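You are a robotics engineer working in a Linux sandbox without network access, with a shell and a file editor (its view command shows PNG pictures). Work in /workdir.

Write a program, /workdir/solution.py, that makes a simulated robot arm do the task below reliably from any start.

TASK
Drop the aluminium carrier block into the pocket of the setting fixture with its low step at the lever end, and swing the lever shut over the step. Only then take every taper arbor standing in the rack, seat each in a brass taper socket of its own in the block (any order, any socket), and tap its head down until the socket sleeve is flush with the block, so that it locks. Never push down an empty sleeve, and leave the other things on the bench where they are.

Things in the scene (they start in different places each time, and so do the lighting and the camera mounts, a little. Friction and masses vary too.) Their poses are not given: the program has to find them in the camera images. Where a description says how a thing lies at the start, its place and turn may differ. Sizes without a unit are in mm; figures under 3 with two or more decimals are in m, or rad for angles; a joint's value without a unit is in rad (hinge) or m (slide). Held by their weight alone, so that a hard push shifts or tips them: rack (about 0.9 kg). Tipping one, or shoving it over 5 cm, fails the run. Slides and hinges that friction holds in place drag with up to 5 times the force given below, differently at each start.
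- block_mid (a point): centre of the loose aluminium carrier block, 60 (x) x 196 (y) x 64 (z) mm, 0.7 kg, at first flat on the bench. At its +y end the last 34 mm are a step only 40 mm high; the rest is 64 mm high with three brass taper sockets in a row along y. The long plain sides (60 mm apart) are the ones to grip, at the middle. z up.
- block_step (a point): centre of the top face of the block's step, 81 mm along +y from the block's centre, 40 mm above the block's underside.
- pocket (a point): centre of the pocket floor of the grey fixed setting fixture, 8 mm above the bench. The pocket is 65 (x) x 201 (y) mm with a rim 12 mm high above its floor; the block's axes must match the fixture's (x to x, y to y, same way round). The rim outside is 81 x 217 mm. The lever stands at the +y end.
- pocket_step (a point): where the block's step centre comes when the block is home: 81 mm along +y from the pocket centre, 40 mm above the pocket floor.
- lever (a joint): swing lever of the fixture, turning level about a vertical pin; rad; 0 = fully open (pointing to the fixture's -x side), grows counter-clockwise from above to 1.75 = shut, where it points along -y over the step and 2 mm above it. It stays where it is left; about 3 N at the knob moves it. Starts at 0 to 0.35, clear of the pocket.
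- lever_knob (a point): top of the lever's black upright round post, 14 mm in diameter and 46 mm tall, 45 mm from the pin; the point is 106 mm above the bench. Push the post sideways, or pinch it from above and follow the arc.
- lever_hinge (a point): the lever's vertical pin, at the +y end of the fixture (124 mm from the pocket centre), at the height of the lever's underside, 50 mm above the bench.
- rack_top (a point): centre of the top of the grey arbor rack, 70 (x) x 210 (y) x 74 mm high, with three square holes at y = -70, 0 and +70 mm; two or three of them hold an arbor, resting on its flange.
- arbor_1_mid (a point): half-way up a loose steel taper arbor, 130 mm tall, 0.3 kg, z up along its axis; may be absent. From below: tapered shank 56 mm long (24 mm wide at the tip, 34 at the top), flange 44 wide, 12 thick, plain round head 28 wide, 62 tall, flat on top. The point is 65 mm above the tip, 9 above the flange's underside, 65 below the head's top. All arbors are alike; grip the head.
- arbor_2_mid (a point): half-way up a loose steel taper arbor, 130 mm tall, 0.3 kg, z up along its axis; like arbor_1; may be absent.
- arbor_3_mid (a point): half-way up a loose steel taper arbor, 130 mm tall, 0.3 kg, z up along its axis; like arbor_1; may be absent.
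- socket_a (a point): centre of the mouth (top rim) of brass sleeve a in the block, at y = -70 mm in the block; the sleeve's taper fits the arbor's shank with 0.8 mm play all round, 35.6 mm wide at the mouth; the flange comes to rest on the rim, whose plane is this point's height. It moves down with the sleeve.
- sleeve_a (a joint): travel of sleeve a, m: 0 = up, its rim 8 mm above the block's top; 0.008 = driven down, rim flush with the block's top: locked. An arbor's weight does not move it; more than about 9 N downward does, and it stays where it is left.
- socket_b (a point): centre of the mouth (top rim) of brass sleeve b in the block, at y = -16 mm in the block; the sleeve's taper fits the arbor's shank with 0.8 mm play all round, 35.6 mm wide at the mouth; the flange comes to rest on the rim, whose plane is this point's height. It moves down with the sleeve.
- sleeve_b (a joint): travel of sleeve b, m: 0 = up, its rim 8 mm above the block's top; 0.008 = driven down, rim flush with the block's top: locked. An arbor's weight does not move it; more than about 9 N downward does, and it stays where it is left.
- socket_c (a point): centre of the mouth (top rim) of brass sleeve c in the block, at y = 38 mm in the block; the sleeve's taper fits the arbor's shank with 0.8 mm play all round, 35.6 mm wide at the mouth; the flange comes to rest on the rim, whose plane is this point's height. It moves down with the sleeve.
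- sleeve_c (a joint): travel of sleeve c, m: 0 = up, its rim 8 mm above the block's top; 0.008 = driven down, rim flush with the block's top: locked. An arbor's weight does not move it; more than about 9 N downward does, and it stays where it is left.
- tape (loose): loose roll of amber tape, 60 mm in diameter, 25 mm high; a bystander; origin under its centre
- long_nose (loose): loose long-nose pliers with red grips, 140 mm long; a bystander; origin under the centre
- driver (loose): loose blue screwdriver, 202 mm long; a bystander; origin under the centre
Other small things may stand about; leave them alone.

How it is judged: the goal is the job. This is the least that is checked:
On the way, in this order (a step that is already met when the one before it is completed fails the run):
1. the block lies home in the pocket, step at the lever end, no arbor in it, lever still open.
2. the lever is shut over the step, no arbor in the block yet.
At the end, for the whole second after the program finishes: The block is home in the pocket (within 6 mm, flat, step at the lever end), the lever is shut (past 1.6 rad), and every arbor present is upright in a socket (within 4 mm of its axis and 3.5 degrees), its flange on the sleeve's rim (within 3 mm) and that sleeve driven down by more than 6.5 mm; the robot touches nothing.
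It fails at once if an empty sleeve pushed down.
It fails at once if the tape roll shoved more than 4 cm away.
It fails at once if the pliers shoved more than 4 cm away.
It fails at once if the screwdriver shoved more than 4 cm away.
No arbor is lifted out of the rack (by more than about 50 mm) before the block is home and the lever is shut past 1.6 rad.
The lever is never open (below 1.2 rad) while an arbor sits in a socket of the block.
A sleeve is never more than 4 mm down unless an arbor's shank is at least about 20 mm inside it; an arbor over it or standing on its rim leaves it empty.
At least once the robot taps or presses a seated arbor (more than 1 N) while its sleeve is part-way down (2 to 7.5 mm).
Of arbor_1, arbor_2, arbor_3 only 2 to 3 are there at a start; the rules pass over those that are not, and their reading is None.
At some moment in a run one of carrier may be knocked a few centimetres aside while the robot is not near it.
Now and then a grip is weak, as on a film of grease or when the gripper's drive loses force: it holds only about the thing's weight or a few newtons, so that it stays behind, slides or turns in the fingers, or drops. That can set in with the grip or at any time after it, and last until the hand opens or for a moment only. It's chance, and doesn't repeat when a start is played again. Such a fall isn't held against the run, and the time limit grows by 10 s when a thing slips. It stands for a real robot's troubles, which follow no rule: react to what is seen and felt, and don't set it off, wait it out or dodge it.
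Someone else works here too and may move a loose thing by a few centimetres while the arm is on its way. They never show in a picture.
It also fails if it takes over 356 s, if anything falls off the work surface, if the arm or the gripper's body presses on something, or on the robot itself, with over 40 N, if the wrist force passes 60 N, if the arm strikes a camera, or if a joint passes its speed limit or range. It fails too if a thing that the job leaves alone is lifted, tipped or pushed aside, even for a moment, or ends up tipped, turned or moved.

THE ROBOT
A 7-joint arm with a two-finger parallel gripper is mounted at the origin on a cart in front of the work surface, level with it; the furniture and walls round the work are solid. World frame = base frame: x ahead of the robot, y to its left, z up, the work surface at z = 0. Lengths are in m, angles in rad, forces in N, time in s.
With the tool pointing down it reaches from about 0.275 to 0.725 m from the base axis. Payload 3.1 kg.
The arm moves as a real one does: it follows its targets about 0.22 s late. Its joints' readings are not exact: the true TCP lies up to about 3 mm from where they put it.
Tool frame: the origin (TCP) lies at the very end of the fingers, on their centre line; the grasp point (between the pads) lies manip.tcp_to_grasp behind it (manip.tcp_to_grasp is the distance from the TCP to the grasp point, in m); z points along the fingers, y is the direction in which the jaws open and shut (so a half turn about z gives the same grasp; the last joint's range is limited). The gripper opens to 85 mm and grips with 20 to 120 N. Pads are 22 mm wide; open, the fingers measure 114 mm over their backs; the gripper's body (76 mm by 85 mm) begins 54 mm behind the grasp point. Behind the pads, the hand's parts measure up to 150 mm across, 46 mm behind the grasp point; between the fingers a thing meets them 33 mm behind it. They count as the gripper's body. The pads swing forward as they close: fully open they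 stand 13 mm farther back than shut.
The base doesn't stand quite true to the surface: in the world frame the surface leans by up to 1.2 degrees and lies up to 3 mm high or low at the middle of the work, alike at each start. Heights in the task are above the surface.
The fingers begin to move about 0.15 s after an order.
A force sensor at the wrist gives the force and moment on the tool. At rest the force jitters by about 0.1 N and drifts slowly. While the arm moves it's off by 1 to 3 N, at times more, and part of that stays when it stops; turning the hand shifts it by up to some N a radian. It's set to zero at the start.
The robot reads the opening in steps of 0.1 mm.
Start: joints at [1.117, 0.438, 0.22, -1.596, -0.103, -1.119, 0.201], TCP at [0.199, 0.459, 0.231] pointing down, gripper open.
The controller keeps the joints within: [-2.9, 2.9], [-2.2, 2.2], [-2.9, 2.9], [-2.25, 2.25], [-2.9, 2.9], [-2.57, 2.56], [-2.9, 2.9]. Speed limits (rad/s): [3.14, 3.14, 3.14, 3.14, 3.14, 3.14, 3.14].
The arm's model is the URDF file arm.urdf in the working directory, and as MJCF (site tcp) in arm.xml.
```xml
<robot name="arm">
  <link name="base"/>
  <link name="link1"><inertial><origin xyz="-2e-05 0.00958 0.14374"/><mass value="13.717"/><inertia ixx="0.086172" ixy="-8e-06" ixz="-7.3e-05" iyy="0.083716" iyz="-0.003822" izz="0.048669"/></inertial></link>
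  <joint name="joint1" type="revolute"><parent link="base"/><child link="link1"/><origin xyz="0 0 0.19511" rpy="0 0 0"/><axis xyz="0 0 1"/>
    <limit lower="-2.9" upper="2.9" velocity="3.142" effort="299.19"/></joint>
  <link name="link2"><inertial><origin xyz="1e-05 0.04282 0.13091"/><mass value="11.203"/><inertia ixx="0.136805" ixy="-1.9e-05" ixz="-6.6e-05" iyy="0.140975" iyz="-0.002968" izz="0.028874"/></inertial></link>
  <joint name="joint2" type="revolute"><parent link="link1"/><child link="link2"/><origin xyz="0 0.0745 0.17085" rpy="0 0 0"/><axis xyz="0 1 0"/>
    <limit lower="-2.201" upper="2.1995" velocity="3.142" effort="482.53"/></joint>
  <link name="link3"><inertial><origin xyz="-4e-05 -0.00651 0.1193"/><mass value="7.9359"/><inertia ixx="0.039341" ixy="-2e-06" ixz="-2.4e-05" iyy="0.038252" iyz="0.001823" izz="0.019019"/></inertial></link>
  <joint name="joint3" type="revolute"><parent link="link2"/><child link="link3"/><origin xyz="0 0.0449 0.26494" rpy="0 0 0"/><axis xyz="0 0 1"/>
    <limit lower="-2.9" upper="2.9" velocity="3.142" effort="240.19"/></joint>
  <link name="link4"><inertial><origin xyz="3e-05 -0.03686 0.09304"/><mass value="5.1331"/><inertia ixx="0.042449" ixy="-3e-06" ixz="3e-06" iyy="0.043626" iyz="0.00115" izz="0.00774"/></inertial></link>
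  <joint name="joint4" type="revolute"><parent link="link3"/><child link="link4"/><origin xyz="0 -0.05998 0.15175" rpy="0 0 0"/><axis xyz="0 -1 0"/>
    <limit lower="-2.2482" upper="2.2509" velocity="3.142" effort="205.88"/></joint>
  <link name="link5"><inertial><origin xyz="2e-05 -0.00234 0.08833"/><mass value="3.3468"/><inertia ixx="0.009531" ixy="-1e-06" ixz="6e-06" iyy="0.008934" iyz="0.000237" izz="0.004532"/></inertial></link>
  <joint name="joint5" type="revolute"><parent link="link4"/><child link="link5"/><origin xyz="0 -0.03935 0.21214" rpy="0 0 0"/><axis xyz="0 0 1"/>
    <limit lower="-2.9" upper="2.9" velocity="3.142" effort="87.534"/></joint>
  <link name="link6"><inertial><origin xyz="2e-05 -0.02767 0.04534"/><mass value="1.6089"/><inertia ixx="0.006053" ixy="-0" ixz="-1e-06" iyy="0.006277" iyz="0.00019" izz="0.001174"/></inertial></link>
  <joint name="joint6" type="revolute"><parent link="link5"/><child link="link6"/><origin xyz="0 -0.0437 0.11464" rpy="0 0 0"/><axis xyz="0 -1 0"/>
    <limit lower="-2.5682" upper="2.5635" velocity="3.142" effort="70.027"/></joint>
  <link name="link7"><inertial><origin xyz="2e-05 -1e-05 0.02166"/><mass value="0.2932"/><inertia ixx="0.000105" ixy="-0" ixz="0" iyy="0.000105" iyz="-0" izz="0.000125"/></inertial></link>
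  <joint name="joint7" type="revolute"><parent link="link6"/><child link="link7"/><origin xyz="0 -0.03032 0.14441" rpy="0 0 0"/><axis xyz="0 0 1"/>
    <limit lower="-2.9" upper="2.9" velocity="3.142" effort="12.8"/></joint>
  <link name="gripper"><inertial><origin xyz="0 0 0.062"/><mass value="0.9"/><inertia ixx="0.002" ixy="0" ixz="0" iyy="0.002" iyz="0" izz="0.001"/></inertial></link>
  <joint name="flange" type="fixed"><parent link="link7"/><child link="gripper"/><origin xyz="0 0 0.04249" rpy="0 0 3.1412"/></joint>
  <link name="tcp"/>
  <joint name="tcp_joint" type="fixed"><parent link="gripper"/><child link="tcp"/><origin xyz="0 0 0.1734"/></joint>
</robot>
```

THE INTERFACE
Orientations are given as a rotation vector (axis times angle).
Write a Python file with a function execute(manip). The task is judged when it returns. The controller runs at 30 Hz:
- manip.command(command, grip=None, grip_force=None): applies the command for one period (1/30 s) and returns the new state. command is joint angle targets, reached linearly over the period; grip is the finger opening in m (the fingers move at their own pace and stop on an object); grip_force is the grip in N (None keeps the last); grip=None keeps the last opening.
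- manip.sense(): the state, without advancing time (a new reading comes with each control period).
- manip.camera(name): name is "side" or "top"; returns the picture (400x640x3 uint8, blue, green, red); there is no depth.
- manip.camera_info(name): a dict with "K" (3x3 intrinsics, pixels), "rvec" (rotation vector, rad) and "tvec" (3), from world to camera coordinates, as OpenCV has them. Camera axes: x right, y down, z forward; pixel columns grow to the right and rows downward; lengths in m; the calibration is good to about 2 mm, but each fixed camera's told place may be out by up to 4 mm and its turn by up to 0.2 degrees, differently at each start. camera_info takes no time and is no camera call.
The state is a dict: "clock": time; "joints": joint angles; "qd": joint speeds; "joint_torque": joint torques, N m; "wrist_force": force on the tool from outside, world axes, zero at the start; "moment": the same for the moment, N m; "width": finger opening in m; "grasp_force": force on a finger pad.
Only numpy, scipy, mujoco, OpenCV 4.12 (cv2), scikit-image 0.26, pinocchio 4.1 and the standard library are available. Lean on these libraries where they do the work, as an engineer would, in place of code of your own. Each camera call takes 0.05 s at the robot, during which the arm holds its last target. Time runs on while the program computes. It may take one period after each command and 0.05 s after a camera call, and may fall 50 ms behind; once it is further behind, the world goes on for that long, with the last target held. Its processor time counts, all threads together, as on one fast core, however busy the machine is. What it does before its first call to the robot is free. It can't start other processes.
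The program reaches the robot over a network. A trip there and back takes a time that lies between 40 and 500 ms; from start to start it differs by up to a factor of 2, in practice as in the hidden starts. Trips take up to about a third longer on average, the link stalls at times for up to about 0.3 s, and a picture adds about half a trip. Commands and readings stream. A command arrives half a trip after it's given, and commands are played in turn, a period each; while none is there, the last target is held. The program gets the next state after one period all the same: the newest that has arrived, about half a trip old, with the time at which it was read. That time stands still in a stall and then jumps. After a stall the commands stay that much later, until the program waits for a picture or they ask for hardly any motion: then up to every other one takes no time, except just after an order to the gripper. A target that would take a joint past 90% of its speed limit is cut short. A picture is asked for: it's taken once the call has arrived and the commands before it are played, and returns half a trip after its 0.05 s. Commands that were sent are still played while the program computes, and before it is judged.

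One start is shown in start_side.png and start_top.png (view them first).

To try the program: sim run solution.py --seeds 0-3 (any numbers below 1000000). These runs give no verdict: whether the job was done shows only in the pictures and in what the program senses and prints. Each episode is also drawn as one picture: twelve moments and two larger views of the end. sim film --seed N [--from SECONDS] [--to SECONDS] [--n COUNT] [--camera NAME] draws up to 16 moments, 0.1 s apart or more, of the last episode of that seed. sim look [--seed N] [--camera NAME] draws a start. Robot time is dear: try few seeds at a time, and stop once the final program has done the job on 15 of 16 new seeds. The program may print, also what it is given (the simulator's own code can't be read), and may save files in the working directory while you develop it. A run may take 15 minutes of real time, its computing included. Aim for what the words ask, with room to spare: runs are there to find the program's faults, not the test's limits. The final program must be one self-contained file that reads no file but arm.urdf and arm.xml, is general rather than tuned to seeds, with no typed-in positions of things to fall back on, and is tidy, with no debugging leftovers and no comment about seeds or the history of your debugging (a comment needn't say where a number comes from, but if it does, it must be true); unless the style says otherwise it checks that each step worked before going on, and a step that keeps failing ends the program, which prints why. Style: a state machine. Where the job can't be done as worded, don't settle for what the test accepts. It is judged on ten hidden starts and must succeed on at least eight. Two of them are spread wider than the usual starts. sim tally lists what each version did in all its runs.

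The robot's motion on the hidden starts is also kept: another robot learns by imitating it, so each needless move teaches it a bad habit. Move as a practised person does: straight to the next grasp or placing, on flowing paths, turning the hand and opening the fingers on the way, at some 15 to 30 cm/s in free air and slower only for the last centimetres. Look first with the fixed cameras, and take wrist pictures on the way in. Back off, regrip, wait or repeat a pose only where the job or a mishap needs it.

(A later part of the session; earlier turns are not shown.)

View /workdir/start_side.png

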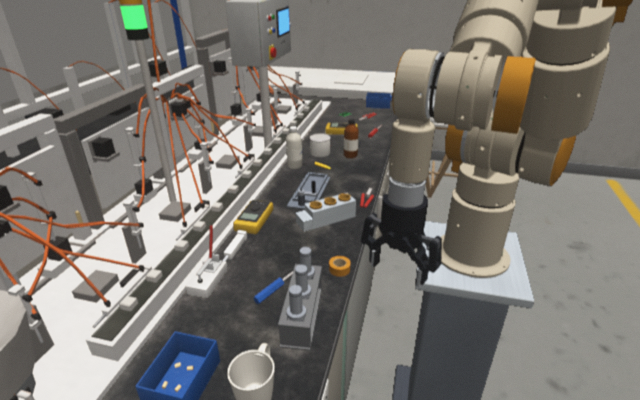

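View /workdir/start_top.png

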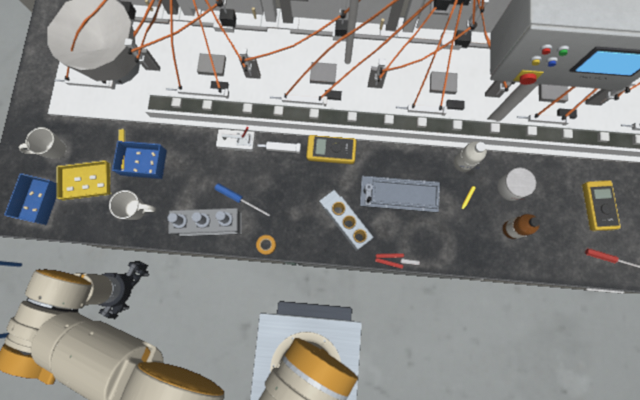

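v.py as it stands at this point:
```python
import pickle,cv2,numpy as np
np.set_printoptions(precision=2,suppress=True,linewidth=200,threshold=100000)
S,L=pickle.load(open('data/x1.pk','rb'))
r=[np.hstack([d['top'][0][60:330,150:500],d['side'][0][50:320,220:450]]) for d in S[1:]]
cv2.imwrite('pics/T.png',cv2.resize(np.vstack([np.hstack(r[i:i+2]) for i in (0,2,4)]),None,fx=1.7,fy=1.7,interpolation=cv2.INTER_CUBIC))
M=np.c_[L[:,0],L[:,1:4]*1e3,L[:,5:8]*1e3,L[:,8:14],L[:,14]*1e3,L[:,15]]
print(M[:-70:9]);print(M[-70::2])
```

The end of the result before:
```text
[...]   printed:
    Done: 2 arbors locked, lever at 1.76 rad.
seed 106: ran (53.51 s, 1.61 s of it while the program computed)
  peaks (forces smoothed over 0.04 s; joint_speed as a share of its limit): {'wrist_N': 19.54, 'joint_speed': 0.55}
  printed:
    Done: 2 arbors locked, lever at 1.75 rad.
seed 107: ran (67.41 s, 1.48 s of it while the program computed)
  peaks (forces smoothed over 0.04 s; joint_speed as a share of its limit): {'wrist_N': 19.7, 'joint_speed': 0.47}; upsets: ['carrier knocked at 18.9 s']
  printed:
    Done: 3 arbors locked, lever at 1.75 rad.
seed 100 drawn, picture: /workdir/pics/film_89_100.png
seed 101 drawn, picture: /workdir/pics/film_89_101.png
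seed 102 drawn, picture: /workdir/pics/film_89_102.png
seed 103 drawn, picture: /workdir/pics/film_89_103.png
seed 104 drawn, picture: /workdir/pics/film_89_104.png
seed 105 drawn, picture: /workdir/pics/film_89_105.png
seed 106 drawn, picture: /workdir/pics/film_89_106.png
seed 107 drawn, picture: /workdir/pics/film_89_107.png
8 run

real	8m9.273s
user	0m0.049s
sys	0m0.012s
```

```bash
cd /workdir; sim film --seed 100 --from 5.6 --to 8.4 --n 12 --camera side; cat > ends.py <<'E'
import cv2,sys,glob,numpy as np
ims=[]
for f in sys.argv[1:]:
    a=cv2.imread(f)[675:];im=np.hstack([a[130:320,90:510],a[150:340,700:980][:, :0]]);s=a[140:450,730:950]
    t=cv2.resize(im,None,fx=1.63,fy=310/190,interpolation=cv2.INTER_CUBIC);im=np.hstack([t,s]);cv2.putText(im,f[-7:-4],(5,25),0,.8,(0,0,255),2);ims.append(im)
cv2.imwrite('pics/T.png',np.vstack([np.hstack(ims[i:i+2]) for i in range(0,len(ims),2)]))
E
python ends.py pics/film_89_10?.png; ls pics/part*
```

View /workdir/pics/T.png

```text
picture: /workdir/pics/part_1_100.png
pics/part_0_8.png
pics/part_1_100.png
```

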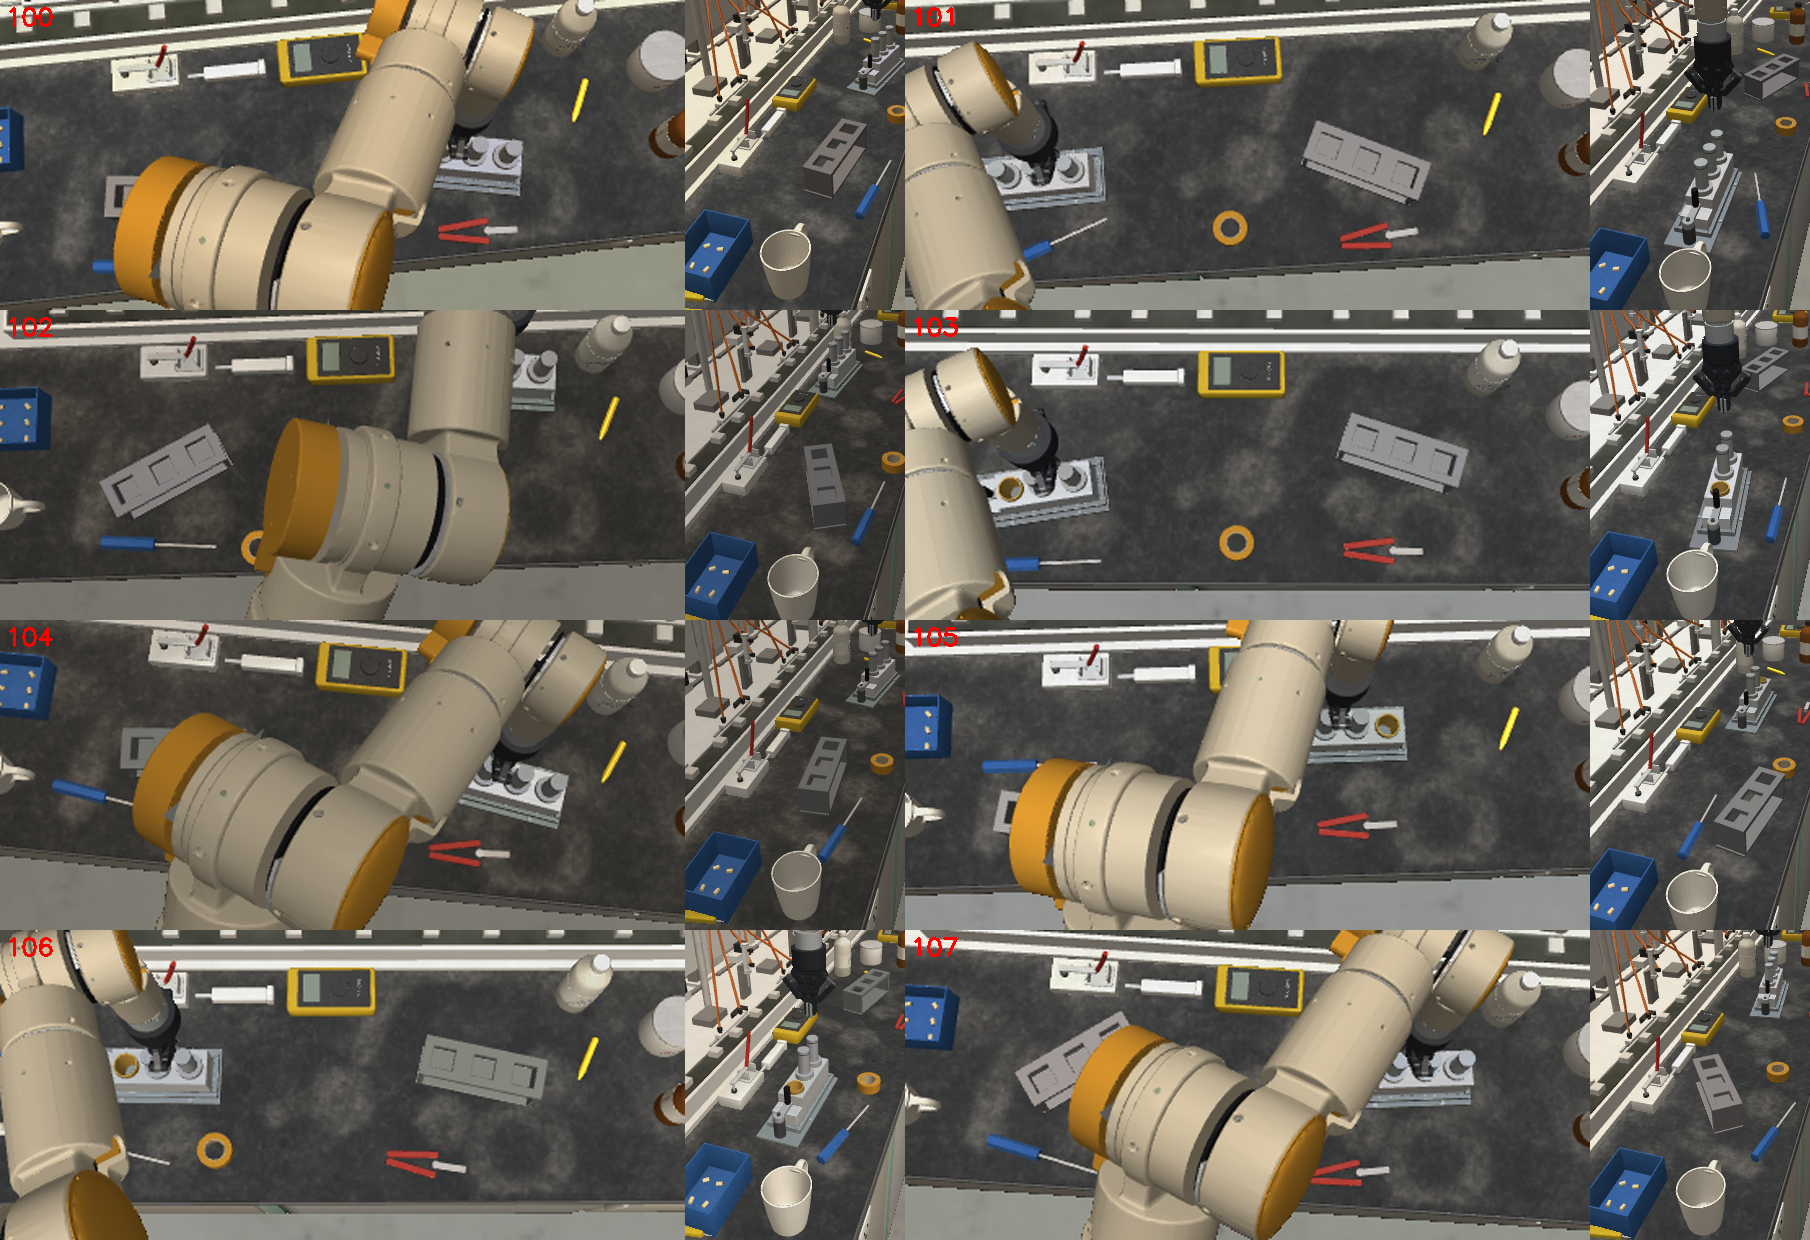

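View /workdir/pics/part_1_100.png

```bash
cd /workdir; sim run solution.py --seeds 108-115 | tee last.txt; python ends.py $(awk '/drawn/{print $NF}' last.txt)
```

View /workdir/pics/T.png

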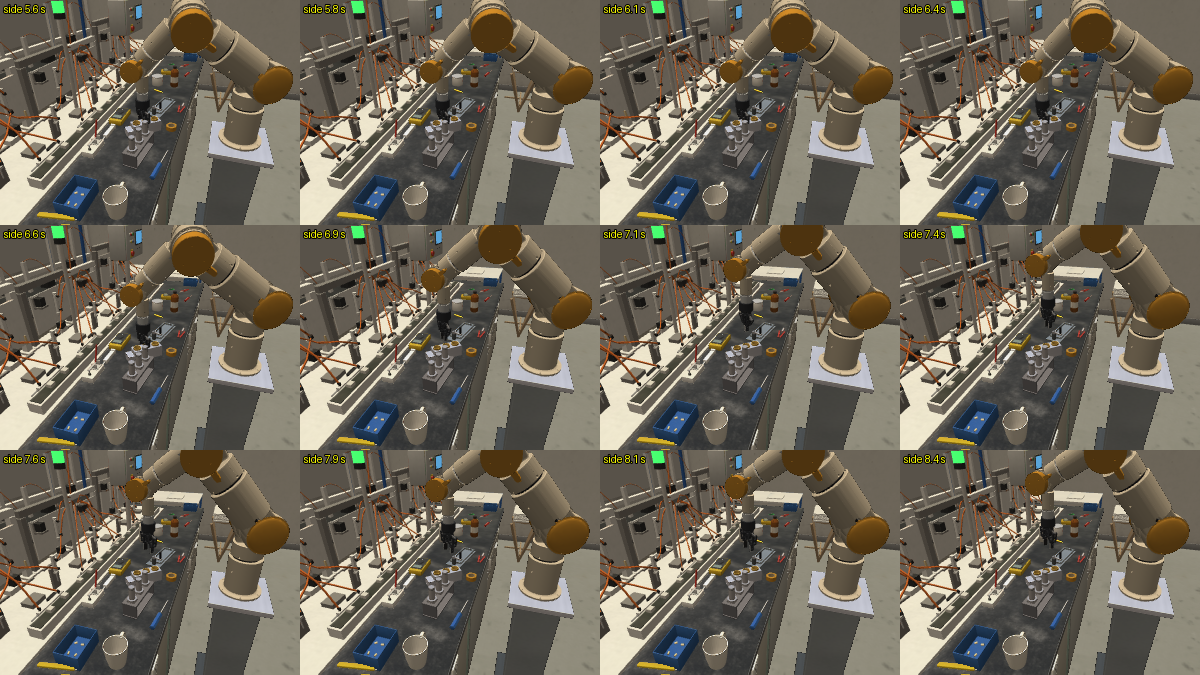

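```text
seed 108: ran (70.74 s, 1.38 s of it while the program computed)
  peaks (forces smoothed over 0.04 s; joint_speed as a share of its limit): {'wrist_N': 20.48, 'joint_speed': 0.54}; upsets: ['carrier was moved 27 mm at 3.0 s', 'carrier knocked at 35.8 s']
  printed:
    Done: 3 arbors locked, lever at 1.76 rad.
seed 109: ran (79.01 s, 1.62 s of it while the program computed)
  peaks (forces smoothed over 0.04 s; joint_speed as a share of its limit): {'wrist_N': 24.41, 'joint_speed': 0.55}
  printed:
    25.8 s: an arbor slipped from the fingers.
    Done: 3 arbors locked, lever at 1.75 rad.
seed 110: ran (70.84 s, 2.2 s of it while the program computed)
  peaks (forces smoothed over 0.04 s; joint_speed as a share of its limit): {'wrist_N': 22.63, 'joint_speed': 0.52}; upsets: ['carrier knocked at 40.9 s']
  printed:
    Done: 3 arbors locked, lever at 1.76 rad.
seed 111: ran (74.57 s, 1.57 s of it while the program computed)
  peaks (forces smoothed over 0.04 s; joint_speed as a share of its limit): {'wrist_N': 22.43, 'joint_speed': 0.52}; upsets: ['carrier knocked at 24.4 s']
  printed:
    Done: 3 arbors locked, lever at 1.75 rad.
seed 112: ran (55.0 s, 1.32 s of it while the program computed)
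  peaks (forces smoothed over 0.04 s; joint_speed as a share of its limit): {'wrist_N': 21.22, 'joint_speed': 0.53}; upsets: ['carrier knocked at 36.5 s']
  printed:
    Done: 2 arbors locked, lever at 1.75 rad.
seed 113: ran (52.59 s, 1.18 s of it while the program computed)
  peaks (forces smoothed over 0.04 s; joint_speed as a share of its limit): {'wrist_N': 25.77, 'joint_speed': 0.54}
  printed:
    Done: 2 arbors locked, lever at 1.75 rad.
seed 114: ran (56.76 s, 1.39 s of it while the program computed)
  peaks (forces smoothed over 0.04 s; joint_speed as a share of its limit): {'wrist_N': 22.32, 'joint_speed': 0.55}; upsets: ['carrier knocked at 55.1 s']
  printed:
    Done: 2 arbors locked, lever at 1.76 rad.
seed 115: ran (52.93 s, 1.52 s of it while the program computed)
  peaks (forces smoothed over 0.04 s; joint_speed as a share of its limit): {'wrist_N': 23.96, 'joint_speed': 0.54}; upsets: ['carrier knocked at 18.9 s']
  printed:
    Done: 2 arbors locked, lever at 1.75 rad.
seed 108 drawn, picture: /workdir/pics/film_97_108.png
seed 109 drawn, picture: /workdir/pics/film_97_109.png
seed 110 drawn, picture: /workdir/pics/film_97_110.png
seed 111 drawn, picture: /workdir/pics/film_97_111.png
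seed 112 drawn, picture: /workdir/pics/film_97_112.png
seed 113 drawn, picture: /workdir/pics/film_97_113.png
seed 114 drawn, picture: /workdir/pics/film_97_114.png
seed 115 drawn, picture: /workdir/pics/film_97_115.png
8 run
```

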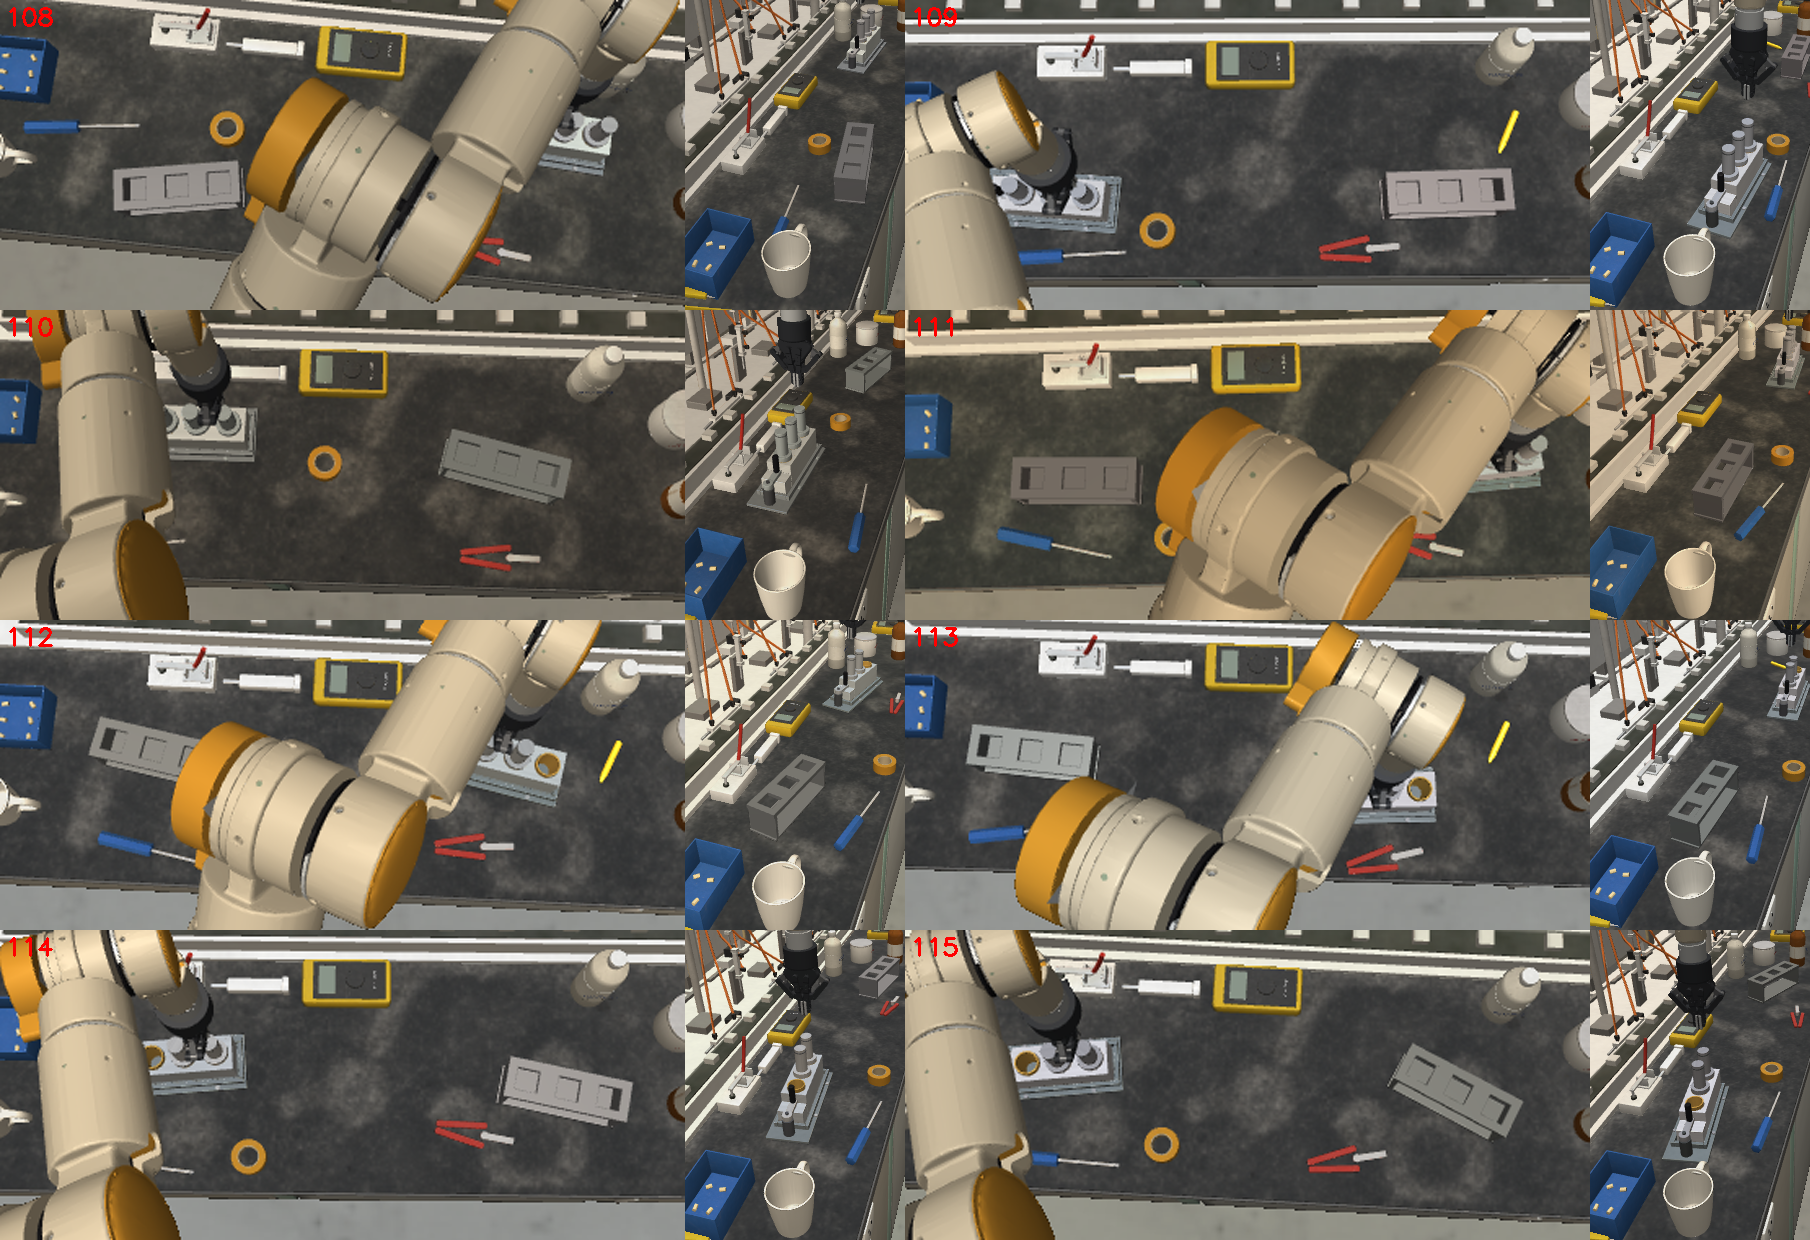

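```bash
cd /workdir; python - <<'E'
import re,ast,collections
s=open('solution.py').read();c=collections.Counter(re.findall(r'\w+',s));t=ast.parse(s)
names={n.name for n in ast.walk(t) if isinstance(n,(ast.FunctionDef,ast.ClassDef))}|{n.id for n in ast.walk(t) if isinstance(n,ast.Name) and isinstance(n.ctx,ast.Store)}
print('used once:',[n for n in names if c[n]==1])
E
grep -n -i -E "seed|debug|pickle|open\(|print\(" solution.py; sim tally | tail -8; mkdir -p dev; mv p?.py t?.py v.py vis.py arm.py x1.py exp.py lib0.py lg.py inj.py dev.py ed.py ends.py grab.py *.sh last.txt data dev/; ls
```

```text
used once: ['execute']
910:            print(f"Stopped: {reason}.")
918:        print(f"{self.arm.state['clock']:.1f} s: {trouble}.")
1276:        print(f"Done: {len(scene.sleeves)} arbors locked, lever at {scene.lever:.2f} rad.")
version 1, grab.py: 56 runs, on seeds 0-55; peak wrist force 0 N, highest fall 0 mm, largest shift of a thing to be left alone 0 mm
version 2, exp.py: 1 runs, on seeds 0; peak wrist force 61 N, highest fall 0 mm, largest shift of a thing to be left alone 9 mm
version 3, exp.py: 4 runs, on seeds 0-3; peak wrist force 66 N, highest fall 0 mm, largest shift of a thing to be left alone 11 mm
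version 4, exp.py: 8 runs, on seeds 4-11; peak wrist force 63 N, highest fall 0 mm, largest shift of a thing to be left alone 10 mm
version 5, exp.py: 4 runs, on seeds 8-11; peak wrist force 63 N, highest fall 95 mm, largest shift of a thing to be left alone 8 mm
version 6, exp.py: 4 runs, on seeds 10-13; peak wrist force 68 N, highest fall 95 mm, largest shift of a thing to be left alone 51 mm
version 7, exp.py: 4 runs, on seeds 44-47; peak wrist force 22 N, highest fall 5 mm, largest shift of a thing to be left alone 8 mm
version 8, solution.py as it stands: 16 runs, on seeds 100-115; peak wrist force 30 N, highest fall 0 mm, largest shift of a thing to be left alone 14 mm
arm.urdf
arm.xml
dev
pics
solution.py
start_side.png
start_top.png
```

```bash
cd /workdir/dev; cat > v.py <<'E'
import pickle,cv2,numpy as np
S,L=pickle.load(open('data/x1.pk','rb'))
def d(a,b): return np.clip(128+2*(b.astype(int)-a),0,255).astype(np.uint8)
r=[d(S[0]['top'][0],S[3]['top'][0]),d(S[0]['top'][0],S[-1]['top'][0]),d(S[0]['side'][0],S[-1]['side'][0])]
for s in (44,45,47,5,6,7):
    L,P=pickle.load(open(f'data/run{s}.pkl','rb'));p=[x['im'] for x in P if x['n']=='side'];r.append(d(p[0],p[-1]))
cv2.imwrite('../pics/T.png',np.vstack([np.hstack(r[i:i+3]) for i in (0,3,6)]))
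for s in (0,1,3,4,5,6,7,44,45,46,47):
    L,P=pickle.load(open(f'data/run{s}.pkl','rb'));R=[pickle.loads(x['scene'])['rack'] for x in P[2:]];print(s,((R[-1]-R[0])[:2,3]*1e3).round(1))
E
python v.py; sim tally --help
```

View /workdir/pics/T.png

```text
0 [-2.   0.6]
1 [-2.3  0.6]
3 [0. 0.]
4 [-2.8 -1.1]
5 [-4.2  1. ]
6 [-6.2  0.2]
7 [-1.1  0.6]
44 [-0.6  0.2]
45 [-2.8 -1.3]
46 [-1.7 -1. ]
47 [-0.9 -1.4]
usage: sim tally [-h] [program]

positional arguments:
  program

options:
  -h, --help  show this help message and exit
```

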